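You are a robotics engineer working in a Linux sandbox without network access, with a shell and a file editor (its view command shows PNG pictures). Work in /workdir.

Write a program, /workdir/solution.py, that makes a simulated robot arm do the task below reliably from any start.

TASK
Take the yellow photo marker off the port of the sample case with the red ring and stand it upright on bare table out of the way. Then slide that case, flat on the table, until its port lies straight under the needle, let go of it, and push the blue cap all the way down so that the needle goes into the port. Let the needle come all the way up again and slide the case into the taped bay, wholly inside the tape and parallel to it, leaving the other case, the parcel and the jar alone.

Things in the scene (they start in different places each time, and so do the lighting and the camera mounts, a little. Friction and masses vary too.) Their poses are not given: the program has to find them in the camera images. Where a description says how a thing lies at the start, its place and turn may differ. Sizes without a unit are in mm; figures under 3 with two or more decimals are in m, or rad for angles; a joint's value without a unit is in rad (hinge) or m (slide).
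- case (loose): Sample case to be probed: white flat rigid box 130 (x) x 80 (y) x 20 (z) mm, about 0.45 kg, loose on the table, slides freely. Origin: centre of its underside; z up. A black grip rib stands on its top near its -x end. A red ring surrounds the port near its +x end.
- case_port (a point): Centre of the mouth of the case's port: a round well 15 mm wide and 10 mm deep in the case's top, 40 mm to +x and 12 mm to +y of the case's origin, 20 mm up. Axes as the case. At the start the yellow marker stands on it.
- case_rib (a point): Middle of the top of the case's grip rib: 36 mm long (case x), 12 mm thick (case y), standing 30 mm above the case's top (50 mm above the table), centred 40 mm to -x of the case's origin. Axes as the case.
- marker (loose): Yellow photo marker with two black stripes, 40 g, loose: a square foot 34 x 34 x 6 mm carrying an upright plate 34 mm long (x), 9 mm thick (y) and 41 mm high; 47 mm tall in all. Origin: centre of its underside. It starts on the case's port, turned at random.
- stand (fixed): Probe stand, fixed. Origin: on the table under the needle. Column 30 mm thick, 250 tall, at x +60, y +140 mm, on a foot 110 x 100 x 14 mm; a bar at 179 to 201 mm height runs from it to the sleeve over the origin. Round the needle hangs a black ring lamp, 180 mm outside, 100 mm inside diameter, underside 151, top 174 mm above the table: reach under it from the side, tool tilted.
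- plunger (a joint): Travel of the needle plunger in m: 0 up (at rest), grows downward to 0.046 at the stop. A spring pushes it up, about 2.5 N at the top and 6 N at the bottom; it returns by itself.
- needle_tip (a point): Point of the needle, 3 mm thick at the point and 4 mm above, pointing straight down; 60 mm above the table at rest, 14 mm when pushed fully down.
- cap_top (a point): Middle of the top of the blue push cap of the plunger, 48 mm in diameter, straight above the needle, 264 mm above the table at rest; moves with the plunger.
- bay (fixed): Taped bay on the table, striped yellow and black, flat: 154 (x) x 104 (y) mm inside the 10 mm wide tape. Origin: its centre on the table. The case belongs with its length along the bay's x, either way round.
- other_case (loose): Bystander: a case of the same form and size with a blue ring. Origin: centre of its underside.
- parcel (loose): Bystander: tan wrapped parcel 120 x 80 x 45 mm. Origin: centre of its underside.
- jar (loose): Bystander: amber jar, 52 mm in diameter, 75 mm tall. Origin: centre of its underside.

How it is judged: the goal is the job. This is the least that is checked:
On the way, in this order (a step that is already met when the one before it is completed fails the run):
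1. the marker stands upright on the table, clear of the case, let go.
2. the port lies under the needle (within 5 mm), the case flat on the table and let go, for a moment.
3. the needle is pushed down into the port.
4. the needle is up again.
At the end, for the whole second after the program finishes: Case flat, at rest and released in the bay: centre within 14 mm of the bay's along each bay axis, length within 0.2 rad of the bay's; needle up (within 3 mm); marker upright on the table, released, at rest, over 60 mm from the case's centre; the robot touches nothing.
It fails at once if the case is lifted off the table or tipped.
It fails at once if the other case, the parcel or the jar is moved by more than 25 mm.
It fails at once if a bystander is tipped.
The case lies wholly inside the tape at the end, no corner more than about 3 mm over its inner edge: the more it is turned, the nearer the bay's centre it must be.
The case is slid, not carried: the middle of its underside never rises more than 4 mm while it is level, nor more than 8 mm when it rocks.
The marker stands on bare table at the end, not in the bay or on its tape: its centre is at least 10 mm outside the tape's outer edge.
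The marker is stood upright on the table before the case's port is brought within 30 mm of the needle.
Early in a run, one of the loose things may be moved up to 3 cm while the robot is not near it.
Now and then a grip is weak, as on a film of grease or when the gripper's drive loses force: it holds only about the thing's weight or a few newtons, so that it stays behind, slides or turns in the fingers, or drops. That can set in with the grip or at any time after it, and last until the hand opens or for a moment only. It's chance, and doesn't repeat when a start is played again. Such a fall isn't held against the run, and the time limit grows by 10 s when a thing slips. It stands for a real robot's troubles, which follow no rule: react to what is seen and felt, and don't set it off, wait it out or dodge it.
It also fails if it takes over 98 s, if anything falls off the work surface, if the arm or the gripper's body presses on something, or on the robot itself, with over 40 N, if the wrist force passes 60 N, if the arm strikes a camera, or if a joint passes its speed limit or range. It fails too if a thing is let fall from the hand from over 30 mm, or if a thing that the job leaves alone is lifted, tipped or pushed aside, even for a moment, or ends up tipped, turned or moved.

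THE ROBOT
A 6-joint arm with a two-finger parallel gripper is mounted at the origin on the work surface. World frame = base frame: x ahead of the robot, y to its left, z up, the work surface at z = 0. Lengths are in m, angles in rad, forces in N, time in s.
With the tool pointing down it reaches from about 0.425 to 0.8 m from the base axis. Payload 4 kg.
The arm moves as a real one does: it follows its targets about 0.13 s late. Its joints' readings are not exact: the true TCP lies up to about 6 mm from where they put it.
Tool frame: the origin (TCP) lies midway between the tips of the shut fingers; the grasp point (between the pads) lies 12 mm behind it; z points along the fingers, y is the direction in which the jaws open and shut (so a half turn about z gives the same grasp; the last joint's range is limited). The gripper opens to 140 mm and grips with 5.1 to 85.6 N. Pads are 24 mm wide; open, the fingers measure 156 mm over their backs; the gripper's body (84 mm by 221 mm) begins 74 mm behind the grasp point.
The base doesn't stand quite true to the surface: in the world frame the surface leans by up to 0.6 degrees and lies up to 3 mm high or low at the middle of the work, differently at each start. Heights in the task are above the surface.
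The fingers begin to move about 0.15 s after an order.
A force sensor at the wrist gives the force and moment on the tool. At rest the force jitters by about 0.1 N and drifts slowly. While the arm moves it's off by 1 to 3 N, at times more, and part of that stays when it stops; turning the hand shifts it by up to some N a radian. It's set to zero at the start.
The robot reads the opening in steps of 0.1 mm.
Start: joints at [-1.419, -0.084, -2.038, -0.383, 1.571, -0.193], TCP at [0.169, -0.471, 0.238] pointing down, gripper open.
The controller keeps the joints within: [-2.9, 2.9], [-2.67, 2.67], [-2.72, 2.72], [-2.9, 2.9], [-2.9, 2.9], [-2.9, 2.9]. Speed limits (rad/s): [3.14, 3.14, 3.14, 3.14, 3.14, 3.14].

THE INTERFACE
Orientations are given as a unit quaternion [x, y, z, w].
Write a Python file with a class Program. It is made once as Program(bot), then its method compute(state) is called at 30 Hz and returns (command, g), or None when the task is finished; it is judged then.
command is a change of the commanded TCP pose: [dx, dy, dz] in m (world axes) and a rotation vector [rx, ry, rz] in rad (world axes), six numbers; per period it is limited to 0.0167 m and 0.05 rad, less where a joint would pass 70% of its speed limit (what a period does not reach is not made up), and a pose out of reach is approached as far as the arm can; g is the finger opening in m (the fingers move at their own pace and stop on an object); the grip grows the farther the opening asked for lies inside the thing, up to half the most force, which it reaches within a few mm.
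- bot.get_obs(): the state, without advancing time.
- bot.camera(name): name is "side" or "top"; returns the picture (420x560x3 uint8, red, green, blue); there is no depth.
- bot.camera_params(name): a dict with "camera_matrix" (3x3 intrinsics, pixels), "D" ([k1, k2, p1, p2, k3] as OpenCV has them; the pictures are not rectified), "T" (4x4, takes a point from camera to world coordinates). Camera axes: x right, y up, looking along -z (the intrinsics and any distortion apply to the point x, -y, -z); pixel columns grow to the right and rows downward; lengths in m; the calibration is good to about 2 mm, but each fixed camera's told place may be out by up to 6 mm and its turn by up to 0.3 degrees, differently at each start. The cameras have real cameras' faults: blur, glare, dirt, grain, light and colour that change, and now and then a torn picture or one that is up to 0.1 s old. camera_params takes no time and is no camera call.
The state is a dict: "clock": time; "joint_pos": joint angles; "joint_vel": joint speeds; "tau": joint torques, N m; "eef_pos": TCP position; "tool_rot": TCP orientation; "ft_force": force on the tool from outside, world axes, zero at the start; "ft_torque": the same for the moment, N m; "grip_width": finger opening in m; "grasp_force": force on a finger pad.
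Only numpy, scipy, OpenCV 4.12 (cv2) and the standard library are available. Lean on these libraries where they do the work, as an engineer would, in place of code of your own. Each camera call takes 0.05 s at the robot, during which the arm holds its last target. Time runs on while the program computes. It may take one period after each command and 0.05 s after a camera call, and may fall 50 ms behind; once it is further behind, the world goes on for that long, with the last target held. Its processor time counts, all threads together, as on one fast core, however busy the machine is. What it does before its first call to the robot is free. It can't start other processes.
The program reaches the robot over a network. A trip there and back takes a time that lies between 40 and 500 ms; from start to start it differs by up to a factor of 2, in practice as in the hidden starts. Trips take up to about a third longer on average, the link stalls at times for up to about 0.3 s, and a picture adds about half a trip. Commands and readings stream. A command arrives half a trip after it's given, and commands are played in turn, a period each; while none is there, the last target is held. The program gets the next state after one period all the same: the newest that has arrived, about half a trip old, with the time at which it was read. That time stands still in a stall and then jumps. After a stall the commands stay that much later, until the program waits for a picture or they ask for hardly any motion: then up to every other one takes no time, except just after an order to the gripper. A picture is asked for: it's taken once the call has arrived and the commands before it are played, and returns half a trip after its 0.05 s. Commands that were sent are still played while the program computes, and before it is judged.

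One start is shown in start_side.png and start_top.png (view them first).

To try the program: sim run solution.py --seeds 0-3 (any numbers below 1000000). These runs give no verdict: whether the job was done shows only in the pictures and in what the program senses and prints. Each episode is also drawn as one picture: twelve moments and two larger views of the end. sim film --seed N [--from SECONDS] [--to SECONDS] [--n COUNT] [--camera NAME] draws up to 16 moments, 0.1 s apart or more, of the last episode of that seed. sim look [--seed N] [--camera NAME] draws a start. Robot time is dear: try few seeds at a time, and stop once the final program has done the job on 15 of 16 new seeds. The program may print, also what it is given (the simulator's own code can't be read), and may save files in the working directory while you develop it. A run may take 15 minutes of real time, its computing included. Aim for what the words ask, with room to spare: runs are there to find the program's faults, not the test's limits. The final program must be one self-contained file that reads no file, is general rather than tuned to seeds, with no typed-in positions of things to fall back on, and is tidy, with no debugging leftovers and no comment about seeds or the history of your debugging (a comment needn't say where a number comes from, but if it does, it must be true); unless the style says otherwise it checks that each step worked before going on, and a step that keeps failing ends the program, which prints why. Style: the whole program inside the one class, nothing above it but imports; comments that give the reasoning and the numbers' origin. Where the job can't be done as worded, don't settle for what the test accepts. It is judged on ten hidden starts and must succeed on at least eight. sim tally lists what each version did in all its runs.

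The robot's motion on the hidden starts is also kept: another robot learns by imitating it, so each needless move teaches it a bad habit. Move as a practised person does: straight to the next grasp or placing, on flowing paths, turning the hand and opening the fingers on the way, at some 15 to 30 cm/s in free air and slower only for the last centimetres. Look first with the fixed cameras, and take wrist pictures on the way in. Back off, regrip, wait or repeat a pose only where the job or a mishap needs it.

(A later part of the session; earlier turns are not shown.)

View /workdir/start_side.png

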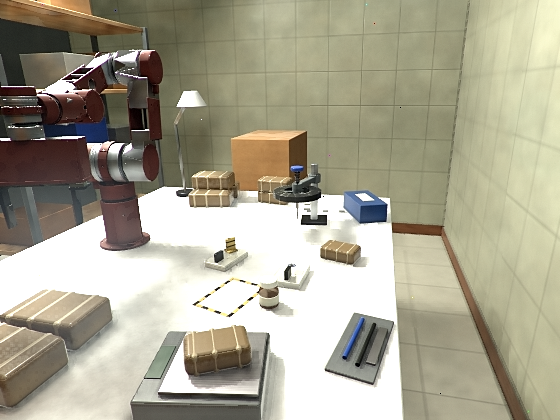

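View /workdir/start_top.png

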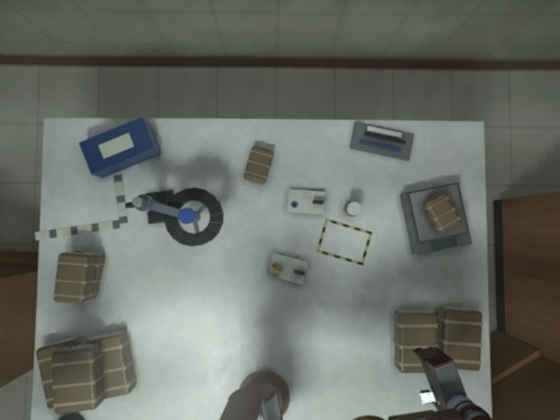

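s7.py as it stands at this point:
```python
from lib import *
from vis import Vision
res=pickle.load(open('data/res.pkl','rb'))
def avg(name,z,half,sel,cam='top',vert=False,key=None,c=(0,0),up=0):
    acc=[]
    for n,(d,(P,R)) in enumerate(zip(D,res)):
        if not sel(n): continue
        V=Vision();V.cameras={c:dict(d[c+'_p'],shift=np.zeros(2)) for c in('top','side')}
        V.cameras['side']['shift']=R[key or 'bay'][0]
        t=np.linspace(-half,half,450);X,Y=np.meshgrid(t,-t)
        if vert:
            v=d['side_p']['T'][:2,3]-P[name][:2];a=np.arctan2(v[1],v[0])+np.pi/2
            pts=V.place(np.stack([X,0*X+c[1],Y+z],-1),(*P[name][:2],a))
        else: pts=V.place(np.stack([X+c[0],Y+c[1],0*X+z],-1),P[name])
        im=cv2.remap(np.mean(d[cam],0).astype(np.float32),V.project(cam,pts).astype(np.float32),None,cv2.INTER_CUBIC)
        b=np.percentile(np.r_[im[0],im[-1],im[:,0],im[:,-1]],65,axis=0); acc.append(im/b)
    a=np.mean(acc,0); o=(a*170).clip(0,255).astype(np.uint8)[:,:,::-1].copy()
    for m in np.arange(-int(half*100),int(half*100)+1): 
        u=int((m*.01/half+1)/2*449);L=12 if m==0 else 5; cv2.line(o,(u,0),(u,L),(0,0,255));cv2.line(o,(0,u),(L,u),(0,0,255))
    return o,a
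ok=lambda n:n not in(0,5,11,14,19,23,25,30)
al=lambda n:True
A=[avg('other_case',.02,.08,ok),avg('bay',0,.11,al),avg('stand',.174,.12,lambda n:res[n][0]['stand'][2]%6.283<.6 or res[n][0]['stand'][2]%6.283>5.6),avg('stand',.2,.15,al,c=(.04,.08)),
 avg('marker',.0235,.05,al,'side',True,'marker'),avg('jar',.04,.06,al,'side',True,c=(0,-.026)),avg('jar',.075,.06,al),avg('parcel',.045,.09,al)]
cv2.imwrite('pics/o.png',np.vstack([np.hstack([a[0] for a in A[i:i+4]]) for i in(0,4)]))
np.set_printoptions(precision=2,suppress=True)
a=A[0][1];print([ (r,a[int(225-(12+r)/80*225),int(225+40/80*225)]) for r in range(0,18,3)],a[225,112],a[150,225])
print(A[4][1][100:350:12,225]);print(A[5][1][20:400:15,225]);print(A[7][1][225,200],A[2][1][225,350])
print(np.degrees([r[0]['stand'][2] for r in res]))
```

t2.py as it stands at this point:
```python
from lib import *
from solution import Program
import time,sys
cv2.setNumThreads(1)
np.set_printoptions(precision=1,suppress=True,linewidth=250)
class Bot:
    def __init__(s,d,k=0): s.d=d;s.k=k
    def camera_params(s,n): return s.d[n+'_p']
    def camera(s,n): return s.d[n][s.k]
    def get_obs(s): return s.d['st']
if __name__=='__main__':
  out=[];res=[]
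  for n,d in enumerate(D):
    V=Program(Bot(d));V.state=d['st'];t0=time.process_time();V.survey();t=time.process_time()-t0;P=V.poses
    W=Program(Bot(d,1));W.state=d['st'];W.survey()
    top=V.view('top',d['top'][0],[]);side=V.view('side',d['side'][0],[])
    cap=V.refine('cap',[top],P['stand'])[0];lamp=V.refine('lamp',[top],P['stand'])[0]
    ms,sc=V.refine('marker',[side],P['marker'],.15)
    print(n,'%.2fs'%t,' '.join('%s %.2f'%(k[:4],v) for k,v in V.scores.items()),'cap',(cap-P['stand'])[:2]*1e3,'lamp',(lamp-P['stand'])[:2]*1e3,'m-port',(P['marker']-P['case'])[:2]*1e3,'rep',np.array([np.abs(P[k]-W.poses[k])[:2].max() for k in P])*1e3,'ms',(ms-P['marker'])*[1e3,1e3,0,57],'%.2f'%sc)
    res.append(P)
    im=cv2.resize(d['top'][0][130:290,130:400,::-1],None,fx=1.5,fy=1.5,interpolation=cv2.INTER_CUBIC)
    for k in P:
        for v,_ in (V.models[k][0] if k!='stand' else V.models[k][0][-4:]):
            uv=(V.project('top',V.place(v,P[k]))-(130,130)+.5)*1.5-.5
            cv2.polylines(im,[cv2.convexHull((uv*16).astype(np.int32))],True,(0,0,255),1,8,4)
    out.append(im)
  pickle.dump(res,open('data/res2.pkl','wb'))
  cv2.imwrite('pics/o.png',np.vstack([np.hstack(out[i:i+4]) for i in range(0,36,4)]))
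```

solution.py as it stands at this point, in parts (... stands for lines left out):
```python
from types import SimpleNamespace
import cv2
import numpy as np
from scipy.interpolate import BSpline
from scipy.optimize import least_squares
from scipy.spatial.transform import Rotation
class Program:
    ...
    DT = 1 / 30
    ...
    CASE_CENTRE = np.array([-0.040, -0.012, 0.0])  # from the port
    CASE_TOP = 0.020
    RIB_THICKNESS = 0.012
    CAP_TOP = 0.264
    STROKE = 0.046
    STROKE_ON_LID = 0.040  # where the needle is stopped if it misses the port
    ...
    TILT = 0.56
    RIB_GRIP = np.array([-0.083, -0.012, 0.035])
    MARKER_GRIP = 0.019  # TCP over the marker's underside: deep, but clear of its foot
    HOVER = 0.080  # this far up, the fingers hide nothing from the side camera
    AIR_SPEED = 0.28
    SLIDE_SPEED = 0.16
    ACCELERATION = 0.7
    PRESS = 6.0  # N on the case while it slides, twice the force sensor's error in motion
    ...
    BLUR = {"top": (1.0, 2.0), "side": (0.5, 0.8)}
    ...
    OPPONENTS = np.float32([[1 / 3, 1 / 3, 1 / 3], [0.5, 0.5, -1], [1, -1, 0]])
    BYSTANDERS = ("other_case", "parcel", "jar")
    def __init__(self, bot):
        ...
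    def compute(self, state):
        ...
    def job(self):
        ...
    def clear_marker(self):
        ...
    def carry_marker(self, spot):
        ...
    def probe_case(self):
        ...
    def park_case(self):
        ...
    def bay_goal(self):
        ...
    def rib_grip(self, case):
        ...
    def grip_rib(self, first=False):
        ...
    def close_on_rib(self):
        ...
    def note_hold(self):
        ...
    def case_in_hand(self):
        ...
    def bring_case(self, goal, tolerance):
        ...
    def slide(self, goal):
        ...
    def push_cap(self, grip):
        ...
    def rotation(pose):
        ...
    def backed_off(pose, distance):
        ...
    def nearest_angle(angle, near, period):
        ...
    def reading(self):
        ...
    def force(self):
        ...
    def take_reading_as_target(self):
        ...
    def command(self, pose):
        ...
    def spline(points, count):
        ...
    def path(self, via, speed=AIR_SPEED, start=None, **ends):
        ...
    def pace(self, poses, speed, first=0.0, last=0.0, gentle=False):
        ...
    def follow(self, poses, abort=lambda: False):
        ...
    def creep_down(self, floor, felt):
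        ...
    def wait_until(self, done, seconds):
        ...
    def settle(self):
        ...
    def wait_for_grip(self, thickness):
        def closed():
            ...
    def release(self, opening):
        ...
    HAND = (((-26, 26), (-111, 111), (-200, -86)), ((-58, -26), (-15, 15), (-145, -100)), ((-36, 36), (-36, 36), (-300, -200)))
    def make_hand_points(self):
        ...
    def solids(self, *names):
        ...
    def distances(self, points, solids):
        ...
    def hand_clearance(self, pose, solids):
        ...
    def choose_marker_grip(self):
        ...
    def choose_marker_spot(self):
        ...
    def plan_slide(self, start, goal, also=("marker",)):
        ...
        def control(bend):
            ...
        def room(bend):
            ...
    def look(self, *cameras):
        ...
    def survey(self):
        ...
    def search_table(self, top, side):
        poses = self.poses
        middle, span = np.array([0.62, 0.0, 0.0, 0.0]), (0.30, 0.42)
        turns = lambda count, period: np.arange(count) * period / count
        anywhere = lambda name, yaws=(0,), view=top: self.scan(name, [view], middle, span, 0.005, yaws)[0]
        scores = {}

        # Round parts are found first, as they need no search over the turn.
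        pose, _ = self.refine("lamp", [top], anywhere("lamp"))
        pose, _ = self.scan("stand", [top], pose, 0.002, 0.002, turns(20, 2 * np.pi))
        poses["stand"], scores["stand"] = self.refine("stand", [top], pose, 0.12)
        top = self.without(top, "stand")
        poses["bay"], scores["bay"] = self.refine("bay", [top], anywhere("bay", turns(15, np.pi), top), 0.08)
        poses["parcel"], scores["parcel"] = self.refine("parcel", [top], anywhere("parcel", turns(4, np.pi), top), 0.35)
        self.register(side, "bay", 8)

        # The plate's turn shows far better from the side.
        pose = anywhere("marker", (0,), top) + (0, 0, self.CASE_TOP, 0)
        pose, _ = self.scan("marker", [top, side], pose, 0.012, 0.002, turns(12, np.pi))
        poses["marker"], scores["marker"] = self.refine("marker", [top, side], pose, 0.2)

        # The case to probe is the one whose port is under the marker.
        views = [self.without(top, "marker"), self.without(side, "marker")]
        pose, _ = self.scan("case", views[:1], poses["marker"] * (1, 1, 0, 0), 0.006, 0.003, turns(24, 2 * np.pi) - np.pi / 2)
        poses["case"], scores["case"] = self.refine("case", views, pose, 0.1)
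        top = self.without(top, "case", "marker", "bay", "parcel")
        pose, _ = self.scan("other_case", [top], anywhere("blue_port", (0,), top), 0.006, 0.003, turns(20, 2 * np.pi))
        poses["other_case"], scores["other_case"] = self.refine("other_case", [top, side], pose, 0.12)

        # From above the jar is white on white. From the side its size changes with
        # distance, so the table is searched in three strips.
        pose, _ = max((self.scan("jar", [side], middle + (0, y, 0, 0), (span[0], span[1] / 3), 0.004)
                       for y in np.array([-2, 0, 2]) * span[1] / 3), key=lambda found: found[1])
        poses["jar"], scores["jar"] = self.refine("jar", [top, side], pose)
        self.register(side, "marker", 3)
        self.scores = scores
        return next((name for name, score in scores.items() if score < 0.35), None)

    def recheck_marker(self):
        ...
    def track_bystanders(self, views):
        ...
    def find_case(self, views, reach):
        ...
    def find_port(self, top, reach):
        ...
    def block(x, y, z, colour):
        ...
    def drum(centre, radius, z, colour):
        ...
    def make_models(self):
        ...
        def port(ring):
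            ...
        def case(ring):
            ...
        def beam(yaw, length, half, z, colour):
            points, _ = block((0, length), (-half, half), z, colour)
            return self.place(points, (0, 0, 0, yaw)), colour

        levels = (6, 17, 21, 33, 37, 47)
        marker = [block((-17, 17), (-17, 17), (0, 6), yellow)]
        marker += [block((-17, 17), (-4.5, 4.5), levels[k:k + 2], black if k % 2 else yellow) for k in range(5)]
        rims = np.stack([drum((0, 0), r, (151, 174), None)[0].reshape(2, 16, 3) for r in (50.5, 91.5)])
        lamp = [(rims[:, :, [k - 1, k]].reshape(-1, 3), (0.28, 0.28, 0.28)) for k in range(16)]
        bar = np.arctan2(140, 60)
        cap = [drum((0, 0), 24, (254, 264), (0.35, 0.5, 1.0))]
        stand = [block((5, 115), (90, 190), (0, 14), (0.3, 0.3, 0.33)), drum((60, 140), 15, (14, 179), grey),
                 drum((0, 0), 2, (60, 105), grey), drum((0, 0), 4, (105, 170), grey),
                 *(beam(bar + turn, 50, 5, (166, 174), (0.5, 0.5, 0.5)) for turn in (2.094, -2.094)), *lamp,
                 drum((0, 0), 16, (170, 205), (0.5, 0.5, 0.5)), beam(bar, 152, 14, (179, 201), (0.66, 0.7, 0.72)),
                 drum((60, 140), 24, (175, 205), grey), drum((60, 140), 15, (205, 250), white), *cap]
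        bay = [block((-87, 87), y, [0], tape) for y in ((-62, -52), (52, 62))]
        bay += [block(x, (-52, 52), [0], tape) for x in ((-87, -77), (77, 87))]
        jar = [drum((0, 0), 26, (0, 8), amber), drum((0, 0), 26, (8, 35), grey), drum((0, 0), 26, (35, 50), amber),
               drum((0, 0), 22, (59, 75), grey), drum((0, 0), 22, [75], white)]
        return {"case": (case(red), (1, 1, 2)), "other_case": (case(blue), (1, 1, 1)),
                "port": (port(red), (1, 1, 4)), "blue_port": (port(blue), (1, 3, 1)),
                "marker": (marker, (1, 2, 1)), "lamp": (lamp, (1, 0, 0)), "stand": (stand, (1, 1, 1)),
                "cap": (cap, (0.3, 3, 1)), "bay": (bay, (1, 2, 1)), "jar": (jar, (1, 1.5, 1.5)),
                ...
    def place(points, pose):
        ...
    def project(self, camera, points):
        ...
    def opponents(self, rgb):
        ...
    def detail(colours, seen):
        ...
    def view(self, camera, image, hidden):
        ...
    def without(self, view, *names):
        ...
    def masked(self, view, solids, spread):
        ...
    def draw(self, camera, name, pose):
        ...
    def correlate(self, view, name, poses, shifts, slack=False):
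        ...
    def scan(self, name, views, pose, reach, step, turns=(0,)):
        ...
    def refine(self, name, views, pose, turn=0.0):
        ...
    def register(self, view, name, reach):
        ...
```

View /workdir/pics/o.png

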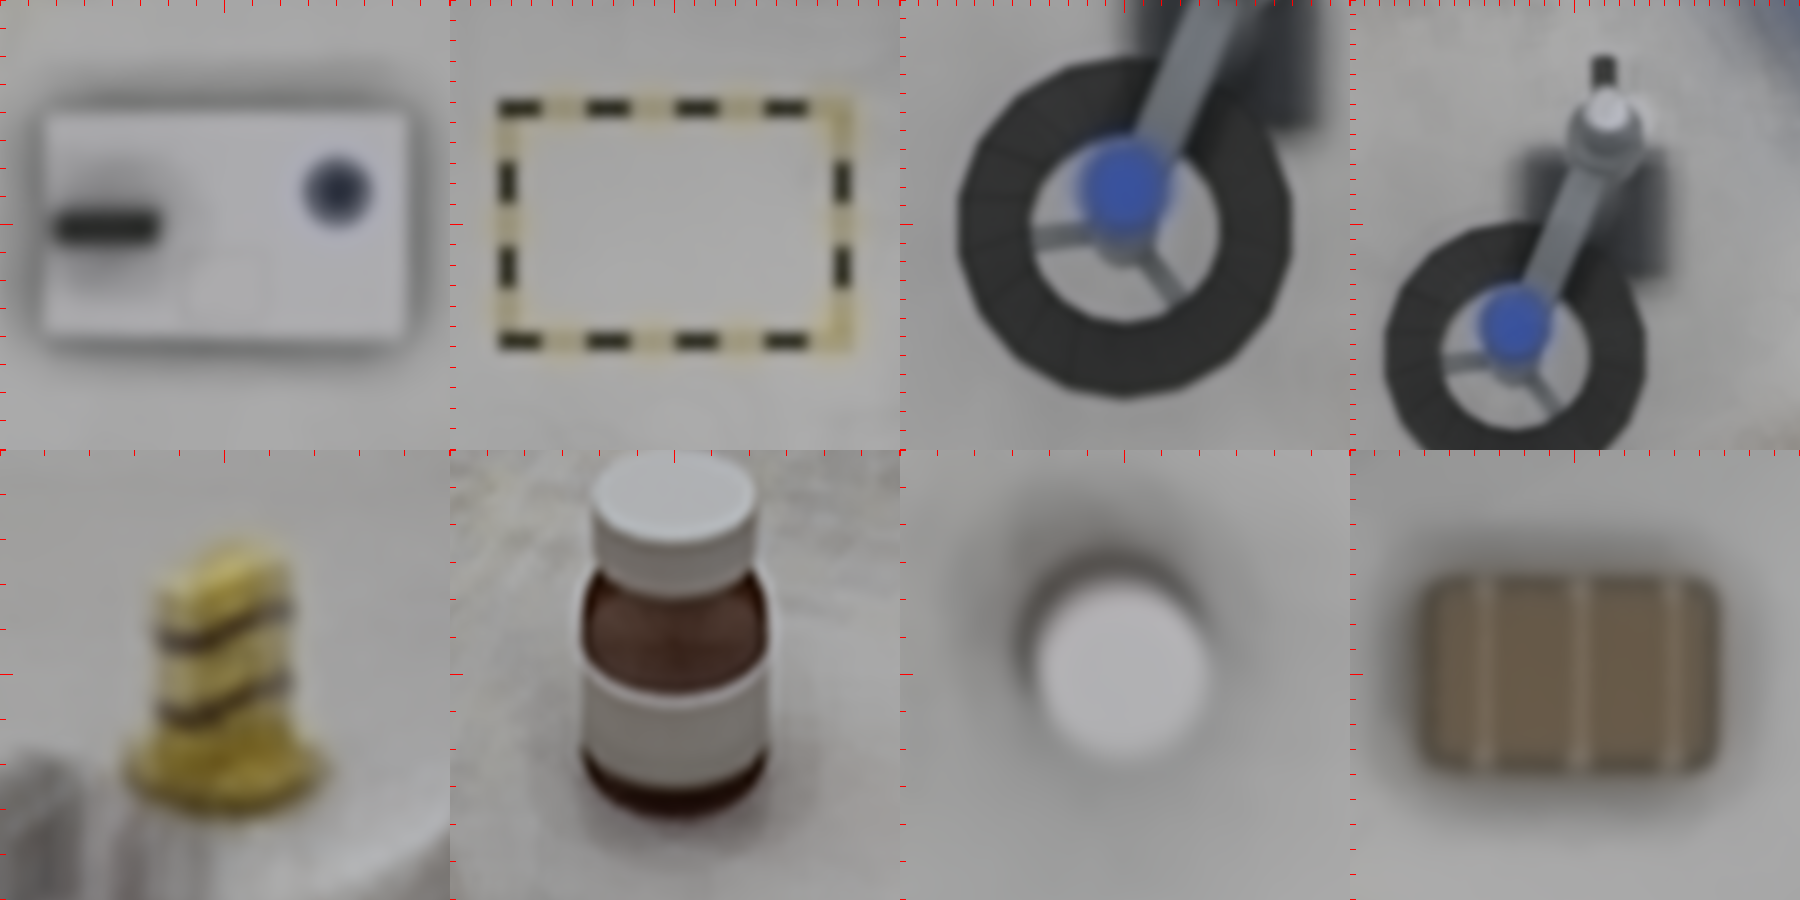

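```bash
cd /workdir; python3 - <<'E'
s=open('solution.py').read()
s=s.replace('''        pose, _ = self.scan("stand", [top], pose, 0.002, 0.002, turns(20, 2 * np.pi))
        poses["stand"], scores["stand"] = self.refine("stand", [top], pose, 0.12)
''','''        pose, _ = self.scan("bar", [top], pose, 0.002, 0.002, turns(30, 2 * np.pi))
        poses["stand"], scores["stand"] = self.refine("stand", [top], pose, 0.08)
''')
s=s.replace('''"cap": (cap, (0.3, 3, 1)),''','''"cap": (cap, (0, 3, 1)), "bar": ([beam(bar, (55, 85), 36, [201], (0.28, 0.28, 0.28)), beam(bar, (55, 85), 14, [201], grey)], (1, 0, 0)),''')
s=s.replace("block((0, length), (-half","block(length, (-half").replace("beam(bar + turn, 50,","beam(bar + turn, (0, 50),").replace("beam(bar, 152,","beam(bar, (0, 152),")
s=s.replace('self.refine("other_case", [top, side], pose, 0.12)','self.refine("other_case", [top], pose, 0.12)')
s=s.replace('''        pose, _ = self.scan("other_case", [top], anywhere("blue_port", (0,), top), 0.006, 0.003, turns(20, 2 * np.pi))
''','''        self.dbg=top,anywhere("blue_port", (0,), top)
        pose, _ = self.scan("other_case", [top], anywhere("blue_port", (0,), top), 0.006, 0.003, turns(20, 2 * np.pi))
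''')
open('solution.py','w').write(s)
E
cat > t3.py <<'E'
from t2 import *
for n in (10,11,18,24,28,0):
    d=D[n];V=Program(Bot(d));V.state=d['st'];V.search_table(*V.look('top','side'))
    top,p=V.dbg; old=pickle.load(open('data/res.pkl','rb'))[n][0]['other_case']
    q=np.r_[V.place((.04,.012,0),(old[0],old[1],0,old[2])),0]
    print(n,p*1e3,V.refine('blue_port',[top],p)[1],q*1e3,V.refine('blue_port',[top],q)[1],V.scores['other_case'])
E
python3 t3.py
```

```text
10 [630. -75.   0.   0.] 0.9551525712013245 [627.6 -76.    0.    0. ] 0.9481333494186401 0.7771748304367065
11 [645. -85.   0.   0.] 0.9466779232025146 [ 483.5 -153.9    0.     0. ] 0.028874533250927925 0.6647801399230957
18 [700. -95.   0.   0.] 0.9561314582824707 [700.5 -95.    0.    0. ] 0.9521466493606567 0.757075846195221
24 [ 575. -250.    0.    0.] 0.8866237998008728 [ 574.8 -251.1    0.     0. ] 0.8887367844581604 0.6557052135467529
28 [ 565. -225.    0.    0.] 0.9387862682342529 [ 562.7 -223.6    0.     0. ] 0.9405829906463623 0.5520702004432678
0 [ 525. -245.    0.    0.] 0.9457992911338806 [ 547.2 -179.5    0.     0. ] -0.04035589471459389 0.7445374131202698
```

```bash
cd /workdir; python3 - <<'E'
s=open('solution.py').read()
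s=s.replace('''        self.dbg=top,anywhere("blue_port", (0,), top)
        pose, _ = self.scan("other_case", [top], anywhere("blue_port", (0,), top), 0.006, 0.003, turns(20, 2 * np.pi))
        poses["other_case"], scores["other_case"] = self.refine("other_case", [top], pose, 0.12)
''','''        pose, _ = self.refine("blue_port", [top], anywhere("blue_port", (0,), top))
        pose, _ = self.scan("other_case", [top], pose, 0.002, 0.002, turns(40, 2 * np.pi))
        poses["other_case"], scores["other_case"] = self.refine("other_case", [top], pose, 0.06)
''')
s=s.replace('''0.006, 0.003, turns(24, 2 * np.pi) - np.pi / 2)''','''0.006, 0.003, turns(36, 2 * np.pi) - np.pi / 2)''')
open('solution.py','w').write(s)
E
python3 t2.py; cat > t4.py <<'E'
from t2 import *
import cProfile,pstats
d=D[1];V=Program(Bot(d));V.state=d['st']
cProfile.run('V.survey()','/tmp/p');pstats.Stats('/tmp/p').sort_stats('tottime').print_stats(12)
E
python3 t4.py | tail -20
```

View /workdir/pics/o.png

```text
0 1.24s stan 0.54 bay 0.68 parc 0.58 mark 0.71 case 0.76 othe 0.75 jar 0.60 cap [ 1.5 -2.5] lamp [0.2 0.3] m-port [ 0.  -0.5] rep [0.3 0.5 0.7 0.3 0.2 0.  0. ] ms [ 0.  -0.3  0.  -4.3] 0.65
1 1.07s stan 0.58 bay 0.68 parc 0.76 mark 0.76 case 0.71 othe 0.82 jar 0.80 cap [ 0.2 -0.5] lamp [0.2 0. ] m-port [ 0.5 -0.3] rep [0.3 0.  0.  0.  0.  0.  0. ] ms [ 0.2 -0.8  0.  -0.5] 0.67
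2 1.29s stan 0.57 bay 0.74 parc 0.66 mark 0.69 case 0.80 othe 0.90 jar 0.79 cap [ 0. -2.] lamp [-0.2  0. ] m-port [2.5 0. ] rep [0.8 0.  0.3 1.7 1.5 0.3 0.3] ms [ -0.5   0.5   0.  -12.8] 0.72
3 1.32s stan 0.65 bay 0.69 parc 0.62 mark 0.78 case 0.75 othe 0.85 jar 0.68 cap [-1.5  0.5] lamp [-0.2  0.3] m-port [ 0.2 -1.3] rep [0.  0.  0.  0.  0.5 0.5 0. ] ms [-0.5 -0.5  0.   4.8] 0.68
4 1.11s stan 0.83 bay 0.75 parc 0.64 mark 0.76 case 0.68 othe 0.75 jar 0.70 cap [-0.2 -0.5] lamp [-0.2  0.3] m-port [ 2.8 -0.3] rep [0.  0.  0.3 2.  1.  0.8 0. ] ms [-0.5  0.   0.  -4.4] 0.66
5 1.11s stan 0.60 bay 0.73 parc 0.74 mark 0.81 case 0.72 othe 0.84 jar 0.76 cap [0.  0.5] lamp [0. 0.] m-port [-0.2  1.5] rep [0.8 0.  0.7 2.  0.7 0.3 0. ] ms [0.  0.  0.  0.6] 0.75
6 1.12s stan 0.83 bay 0.73 parc 0.72 mark 0.72 case 0.71 othe 0.75 jar 0.78 cap [-2.5  0.3] lamp [-1.8 -0.5] m-port [0.8 0.8] rep [0.  0.2 0.7 2.5 0.7 0.  1.5] ms [ 0.5 -1.3  0.   0.5] 0.62
7 1.14s stan 0.59 bay 0.68 parc 0.68 mark 0.71 case 0.71 othe 0.81 jar 0.71 cap [ 0. -3.] lamp [0.5 0.5] m-port [ 2.2 -1.3] rep [0.3 0.  0.5 0.8 4.  0.2 0. ] ms [-0.8  1.8  0.   9.2] 0.62
8 1.07s stan 0.86 bay 0.73 parc 0.70 mark 0.76 case 0.72 othe 0.81 jar 0.78 cap [ 0.  -0.2] lamp [-0.2  0.3] m-port [-2.2 -5.5] rep [0.  0.2 0.2 2.  0.8 0.  0. ] ms [ 0.2  0.3  0.  -4.3] 0.69
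9 1.25s stan 0.72 bay 0.72 parc 0.69 mark 0.73 case 0.73 othe 0.86 jar 0.69 cap [ 0.  -0.3] lamp [0.2 1.2] m-port [ 3.8 -1.5] rep [0.  0.2 0.5 2.8 1.8 0.2 1.8] ms [ 0.  -1.3  0.   3. ] 0.65
10 1.18s stan 0.84 bay 0.60 parc 0.59 mark 0.68 case 0.75 othe 0.78 jar 0.72 cap [ 0.  -2.8] lamp [-0.2 -0.3] m-port [ 2.7 -1.3] rep [0.  0.  0.  0.5 2.7 0.  0. ] ms [-0.2 -0.5  0.  -4.3] 0.57
11 1.25s stan 0.63 bay 0.70 parc 0.75 mark 0.72 case 0.72 othe 0.72 jar 0.78 cap [1.5 0. ] lamp [0.2 0.3] m-port [ 0.  -0.7] rep [0.8 0.  0.5 0.  0.2 0.5 0.8] ms [-0.2  0.5  0.  -1. ] 0.65
12 1.43s stan 0.60 bay 0.73 parc 0.70 mark 0.71 case 0.72 othe 0.72 jar 0.77 cap [-1.8  0.5] lamp [0.2 0.3] m-port [4.  0.5] rep [0.2 0.  0.  0.3 2.8 0.  0. ] ms [-0.5 -1.5  0.   3.2] 0.62
13 1.42s stan 0.56 bay 0.74 parc 0.67 mark 0.81 case 0.78 othe 0.90 jar 0.75 cap [ 0.5 -0.8] lamp [0. 0.] m-port [3.2 0.8] rep [0.3 0.2 0.5 0.8 4.5 0.5 0. ] ms [-0.2  0.5  0.   0. ] 0.72
14 1.35s stan 0.83 bay 0.67 parc 0.75 mark 0.75 case 0.76 othe 0.82 jar 0.77 cap [-1.2  1.7] lamp [-0.5  0. ] m-port [ 0.  -1.5] rep [0.  0.5 0.  0.3 0.3 0.5 0. ] ms [ 0.  -0.3  0.  -0.6] 0.66
15 0.99s stan 0.82 bay 0.73 parc 0.75 mark 0.81 case 0.72 othe 0.85 jar 0.77 cap [-0.2 -1. ] lamp [-0.2  0.5] m-port [ 6.  -1.3] rep [0.  0.  0.3 0.  0.  0.3 0. ] ms [ 0.2 -1.3  0.  -0.3] 0.79
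16 1.21s stan 0.59 bay 0.72 parc 0.69 mark 0.73 case 0.70 othe 0.84 jar 0.66 cap [-0.2 -2.8] lamp [0.2 0.5] m-port [3.2 1. ] rep [0. 0. 0. 0. 0. 0. 0.] ms [-0.2  0.5  0.  -1.3] 0.58
17 1.03s stan 0.57 bay 0.71 parc 0.69 mark 0.71 case 0.76 othe 0.79 jar 0.77 cap [0.  2.5] lamp [0. 0.] m-port [4.  1.5] rep [0.2 0.  0.5 0.8 3.5 0.8 0. ] ms [ 0.2 -1.   0.  -0.8] 0.61
18 1.05s stan 0.60 bay 0.71 parc 0.67 mark 0.77 case 0.77 othe 0.76 jar 0.71 cap [-0.2 -1.3] lamp [0.2 0.5] m-port [ 2.5 -2. ] rep [0.3 0.  0.  0.  0.  0.  0. ] ms [ 0.2 -0.3  0.  -1.1] 0.69
19 1.32s stan 0.64 bay 0.76 parc 0.71 mark 0.77 case 0.73 othe 0.85 jar 0.79 cap [-1.2  1.3] lamp [-0.2  0.3] m-port [2.5 0.3] rep [0. 0. 0. 0. 0. 0. 0.] ms [-0.5  1.5  0.  -1.6] 0.63
20 1.13s stan 0.88 bay 0.69 parc 0.70 mark 0.75 case 0.73 othe 0.84 jar 0.79 cap [0. 0.] lamp [-0.2 -0.3] m-port [-3.3 -1.5] rep [0.  0.  0.7 1.3 0.5 0.2 0. ] ms [ 0.2 -0.5  0.  -0.1] 0.68
21 1.34s stan 0.63 bay 0.76 parc 0.69 mark 0.69 case 0.73 othe 0.88 jar 0.71 cap [0.5 0. ] lamp [-0.2 -0.3] m-port [-1.   0.8] rep [0.2 0.  0.3 0.  0.  0.  0. ] ms [ 0.5 -1.8  0.  -0.1] 0.66
22 1.15s stan 0.62 bay 0.73 parc 0.75 mark 0.76 case 0.80 othe 0.80 jar 0.78 cap [ 0.5 -1.5] lamp [0. 0.] m-port [4.  0.5] rep [0.3 0.2 0.2 1.5 1.3 0.3 0.3] ms [ 0.   0.3  0.  -4.1] 0.62
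23 1.03s stan 0.58 bay 0.72 parc 0.65 mark 0.74 case 0.72 othe 0.75 jar 0.80 cap [0. 0.] lamp [0.5 0.3] m-port [-4.   1.2] rep [0.  0.3 0.  0.3 0.3 0.  0.3] ms [-0.2 -1.   0.   6.3] 0.67
24 1.16s stan 0.60 bay 0.70 parc 0.63 mark 0.70 case 0.77 othe 0.88 jar 0.66 cap [ 0.2 -2.8] lamp [-0.5  0. ] m-port [ 4.5 -1.5] rep [0.5 0.  1.2 0.5 3.3 0.  0. ] ms [ 0.  -1.   0.   4.3] 0.77
25 1.09s stan 0.81 bay 0.55 parc 0.58 mark 0.81 case 0.66 othe 0.70 jar 0.76 cap [ 1.5 -1.8] lamp [ 0.2 -0.3] m-port [2. 0.] rep [0.3 0.  1.  1.3 3.5 0.5 0.5] ms [-0.5 -0.5  0.  -0.9] 0.79
26 1.03s stan 0.59 bay 0.64 parc 0.70 mark 0.76 case 0.78 othe 0.80 jar 0.76 cap [ 0.2 -2.3] lamp [0.  0.3] m-port [1.  1.5] rep [0. 0. 0. 0. 0. 0. 0.] ms [ 0.2 -0.8  0.   1.6] 0.69
27 1.48s stan 0.58 bay 0.72 parc 0.66 mark 0.71 case 0.69 othe 0.80 jar 0.73 cap [ 0.  -0.3] lamp [0. 0.] m-port [-0.3 -0.8] rep [0.  0.  0.3 0.  0.  0.  0. ] ms [0.5 0.3 0.  0.4] 0.62
28 1.45s stan 0.87 bay 0.73 parc 0.65 mark 0.74 case 0.67 othe 0.70 jar 0.75 cap [-0.5  0.8] lamp [-0.2  0.3] m-port [-0.5 -4.3] rep [0.2 0.  0.3 0.  0.  0.  0. ] ms [ 0.2 -0.3  0.   1.8] 0.70
29 1.38s stan 0.61 bay 0.67 parc 0.76 mark 0.76 case 0.80 othe 0.84 jar 0.79 cap [0.  0.3] lamp [0.5 0. ] m-port [-0.2 -2. ] rep [0.3 0.  0.5 0.  0.3 0.  0.5] ms [ 0.2 -0.5  0.  -0.8] 0.70
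30 1.39s stan 0.61 bay 0.69 parc 0.76 mark 0.70 case 0.77 othe 0.80 jar 0.69 cap [0.2 2.8] lamp [-0.5  0.3] m-port [ 1.5 -1. ] rep [0.3 0.3 0.  0.  0.5 0.  0. ] ms [ 0.5 -1.8  0.  -0.1] 0.66
31 1.44s stan 0.82 bay 0.72 parc 0.69 mark 0.74 case 0.76 othe 0.76 jar 0.72 cap [-2.8 -2.8] lamp [-0.2  0. ] m-port [ 1.5 -1. ] rep [0.5 0.2 0.3 1.3 1.5 1.  0. ] ms [ 0.2 -0.8  0.  -0.4] 0.72
32 1.45s stan 0.50 bay 0.75 parc 0.67 mark 0.75 case 0.81 othe 0.88 jar 0.71 cap [ 0.5 -0.3] lamp [0.2 0.5] m-port [3.  0.8] rep [0.  0.  0.3 0.  0.  0.  0. ] ms [ 0.  -0.3  0.  -1.2] 0.65
33 1.45s stan 0.82 bay 0.68 parc 0.54 mark 0.59 case 0.77 othe 0.80 jar 0.69 cap [-0.2  0. ] lamp [-0.5  0. ] m-port [ 0.2 -2.5] rep [0.  0.  0.  0.5 0.8 0.2 0. ] ms [0.  0.  0.  7.6] 0.43
34 1.62s stan 0.84 bay 0.70 parc 0.65 mark 0.77 case 0.77 othe 0.76 jar 0.75 cap [-1.   0.3] lamp [0.5 0.3] m-port [ 1.2 -0.3] rep [0.  0.  0.  1.7 4.2 0.  0. ] ms [-0.2  0.5  0.   1.3] 0.68
35 1.53s stan 0.60 bay 0.72 parc 0.68 mark 0.71 case 0.69 othe 0.76 jar 0.74 cap [ 0. -2.] lamp [0.5 0.3] m-port [2.2 0. ] rep [0.  0.  0.3 2.  3.  0.  0. ] ms [ 0.  0.  0. -6.] 0.66
         68400 function calls in 1.687 seconds

   Ordered by: internal time
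   List reduced from 142 to 12 due to restriction <12>

   ncalls  tottime  percall  cumtime  percall filename:lineno(function)
      639    1.039    0.002    1.039    0.002 {matchTemplate}
      930    0.099    0.000    0.099    0.000 {GaussianBlur}
      213    0.074    0.000    0.329    0.002 /workdir/solution.py:694(draw)
      353    0.054    0.000    0.081    0.000 /workdir/solution.py:656(project)
       39    0.051    0.001    1.573    0.040 /workdir/solution.py:712(correlate)
      213    0.042    0.000    0.042    0.000 {resize}
     1147    0.036    0.000    0.036    0.000 {method 'reduce' of 'numpy.ufunc' objects}
      252    0.021    0.000    0.021    0.000 {built-in method numpy._core._multiarray_umath.c_einsum}
      213    0.019    0.000    0.019    0.000 {remap}
      299    0.018    0.000    0.038    0.000 /workdir/solution.py:649(place)
     1267    0.017    0.000    0.017    0.000 {fillConvexPoly}
```

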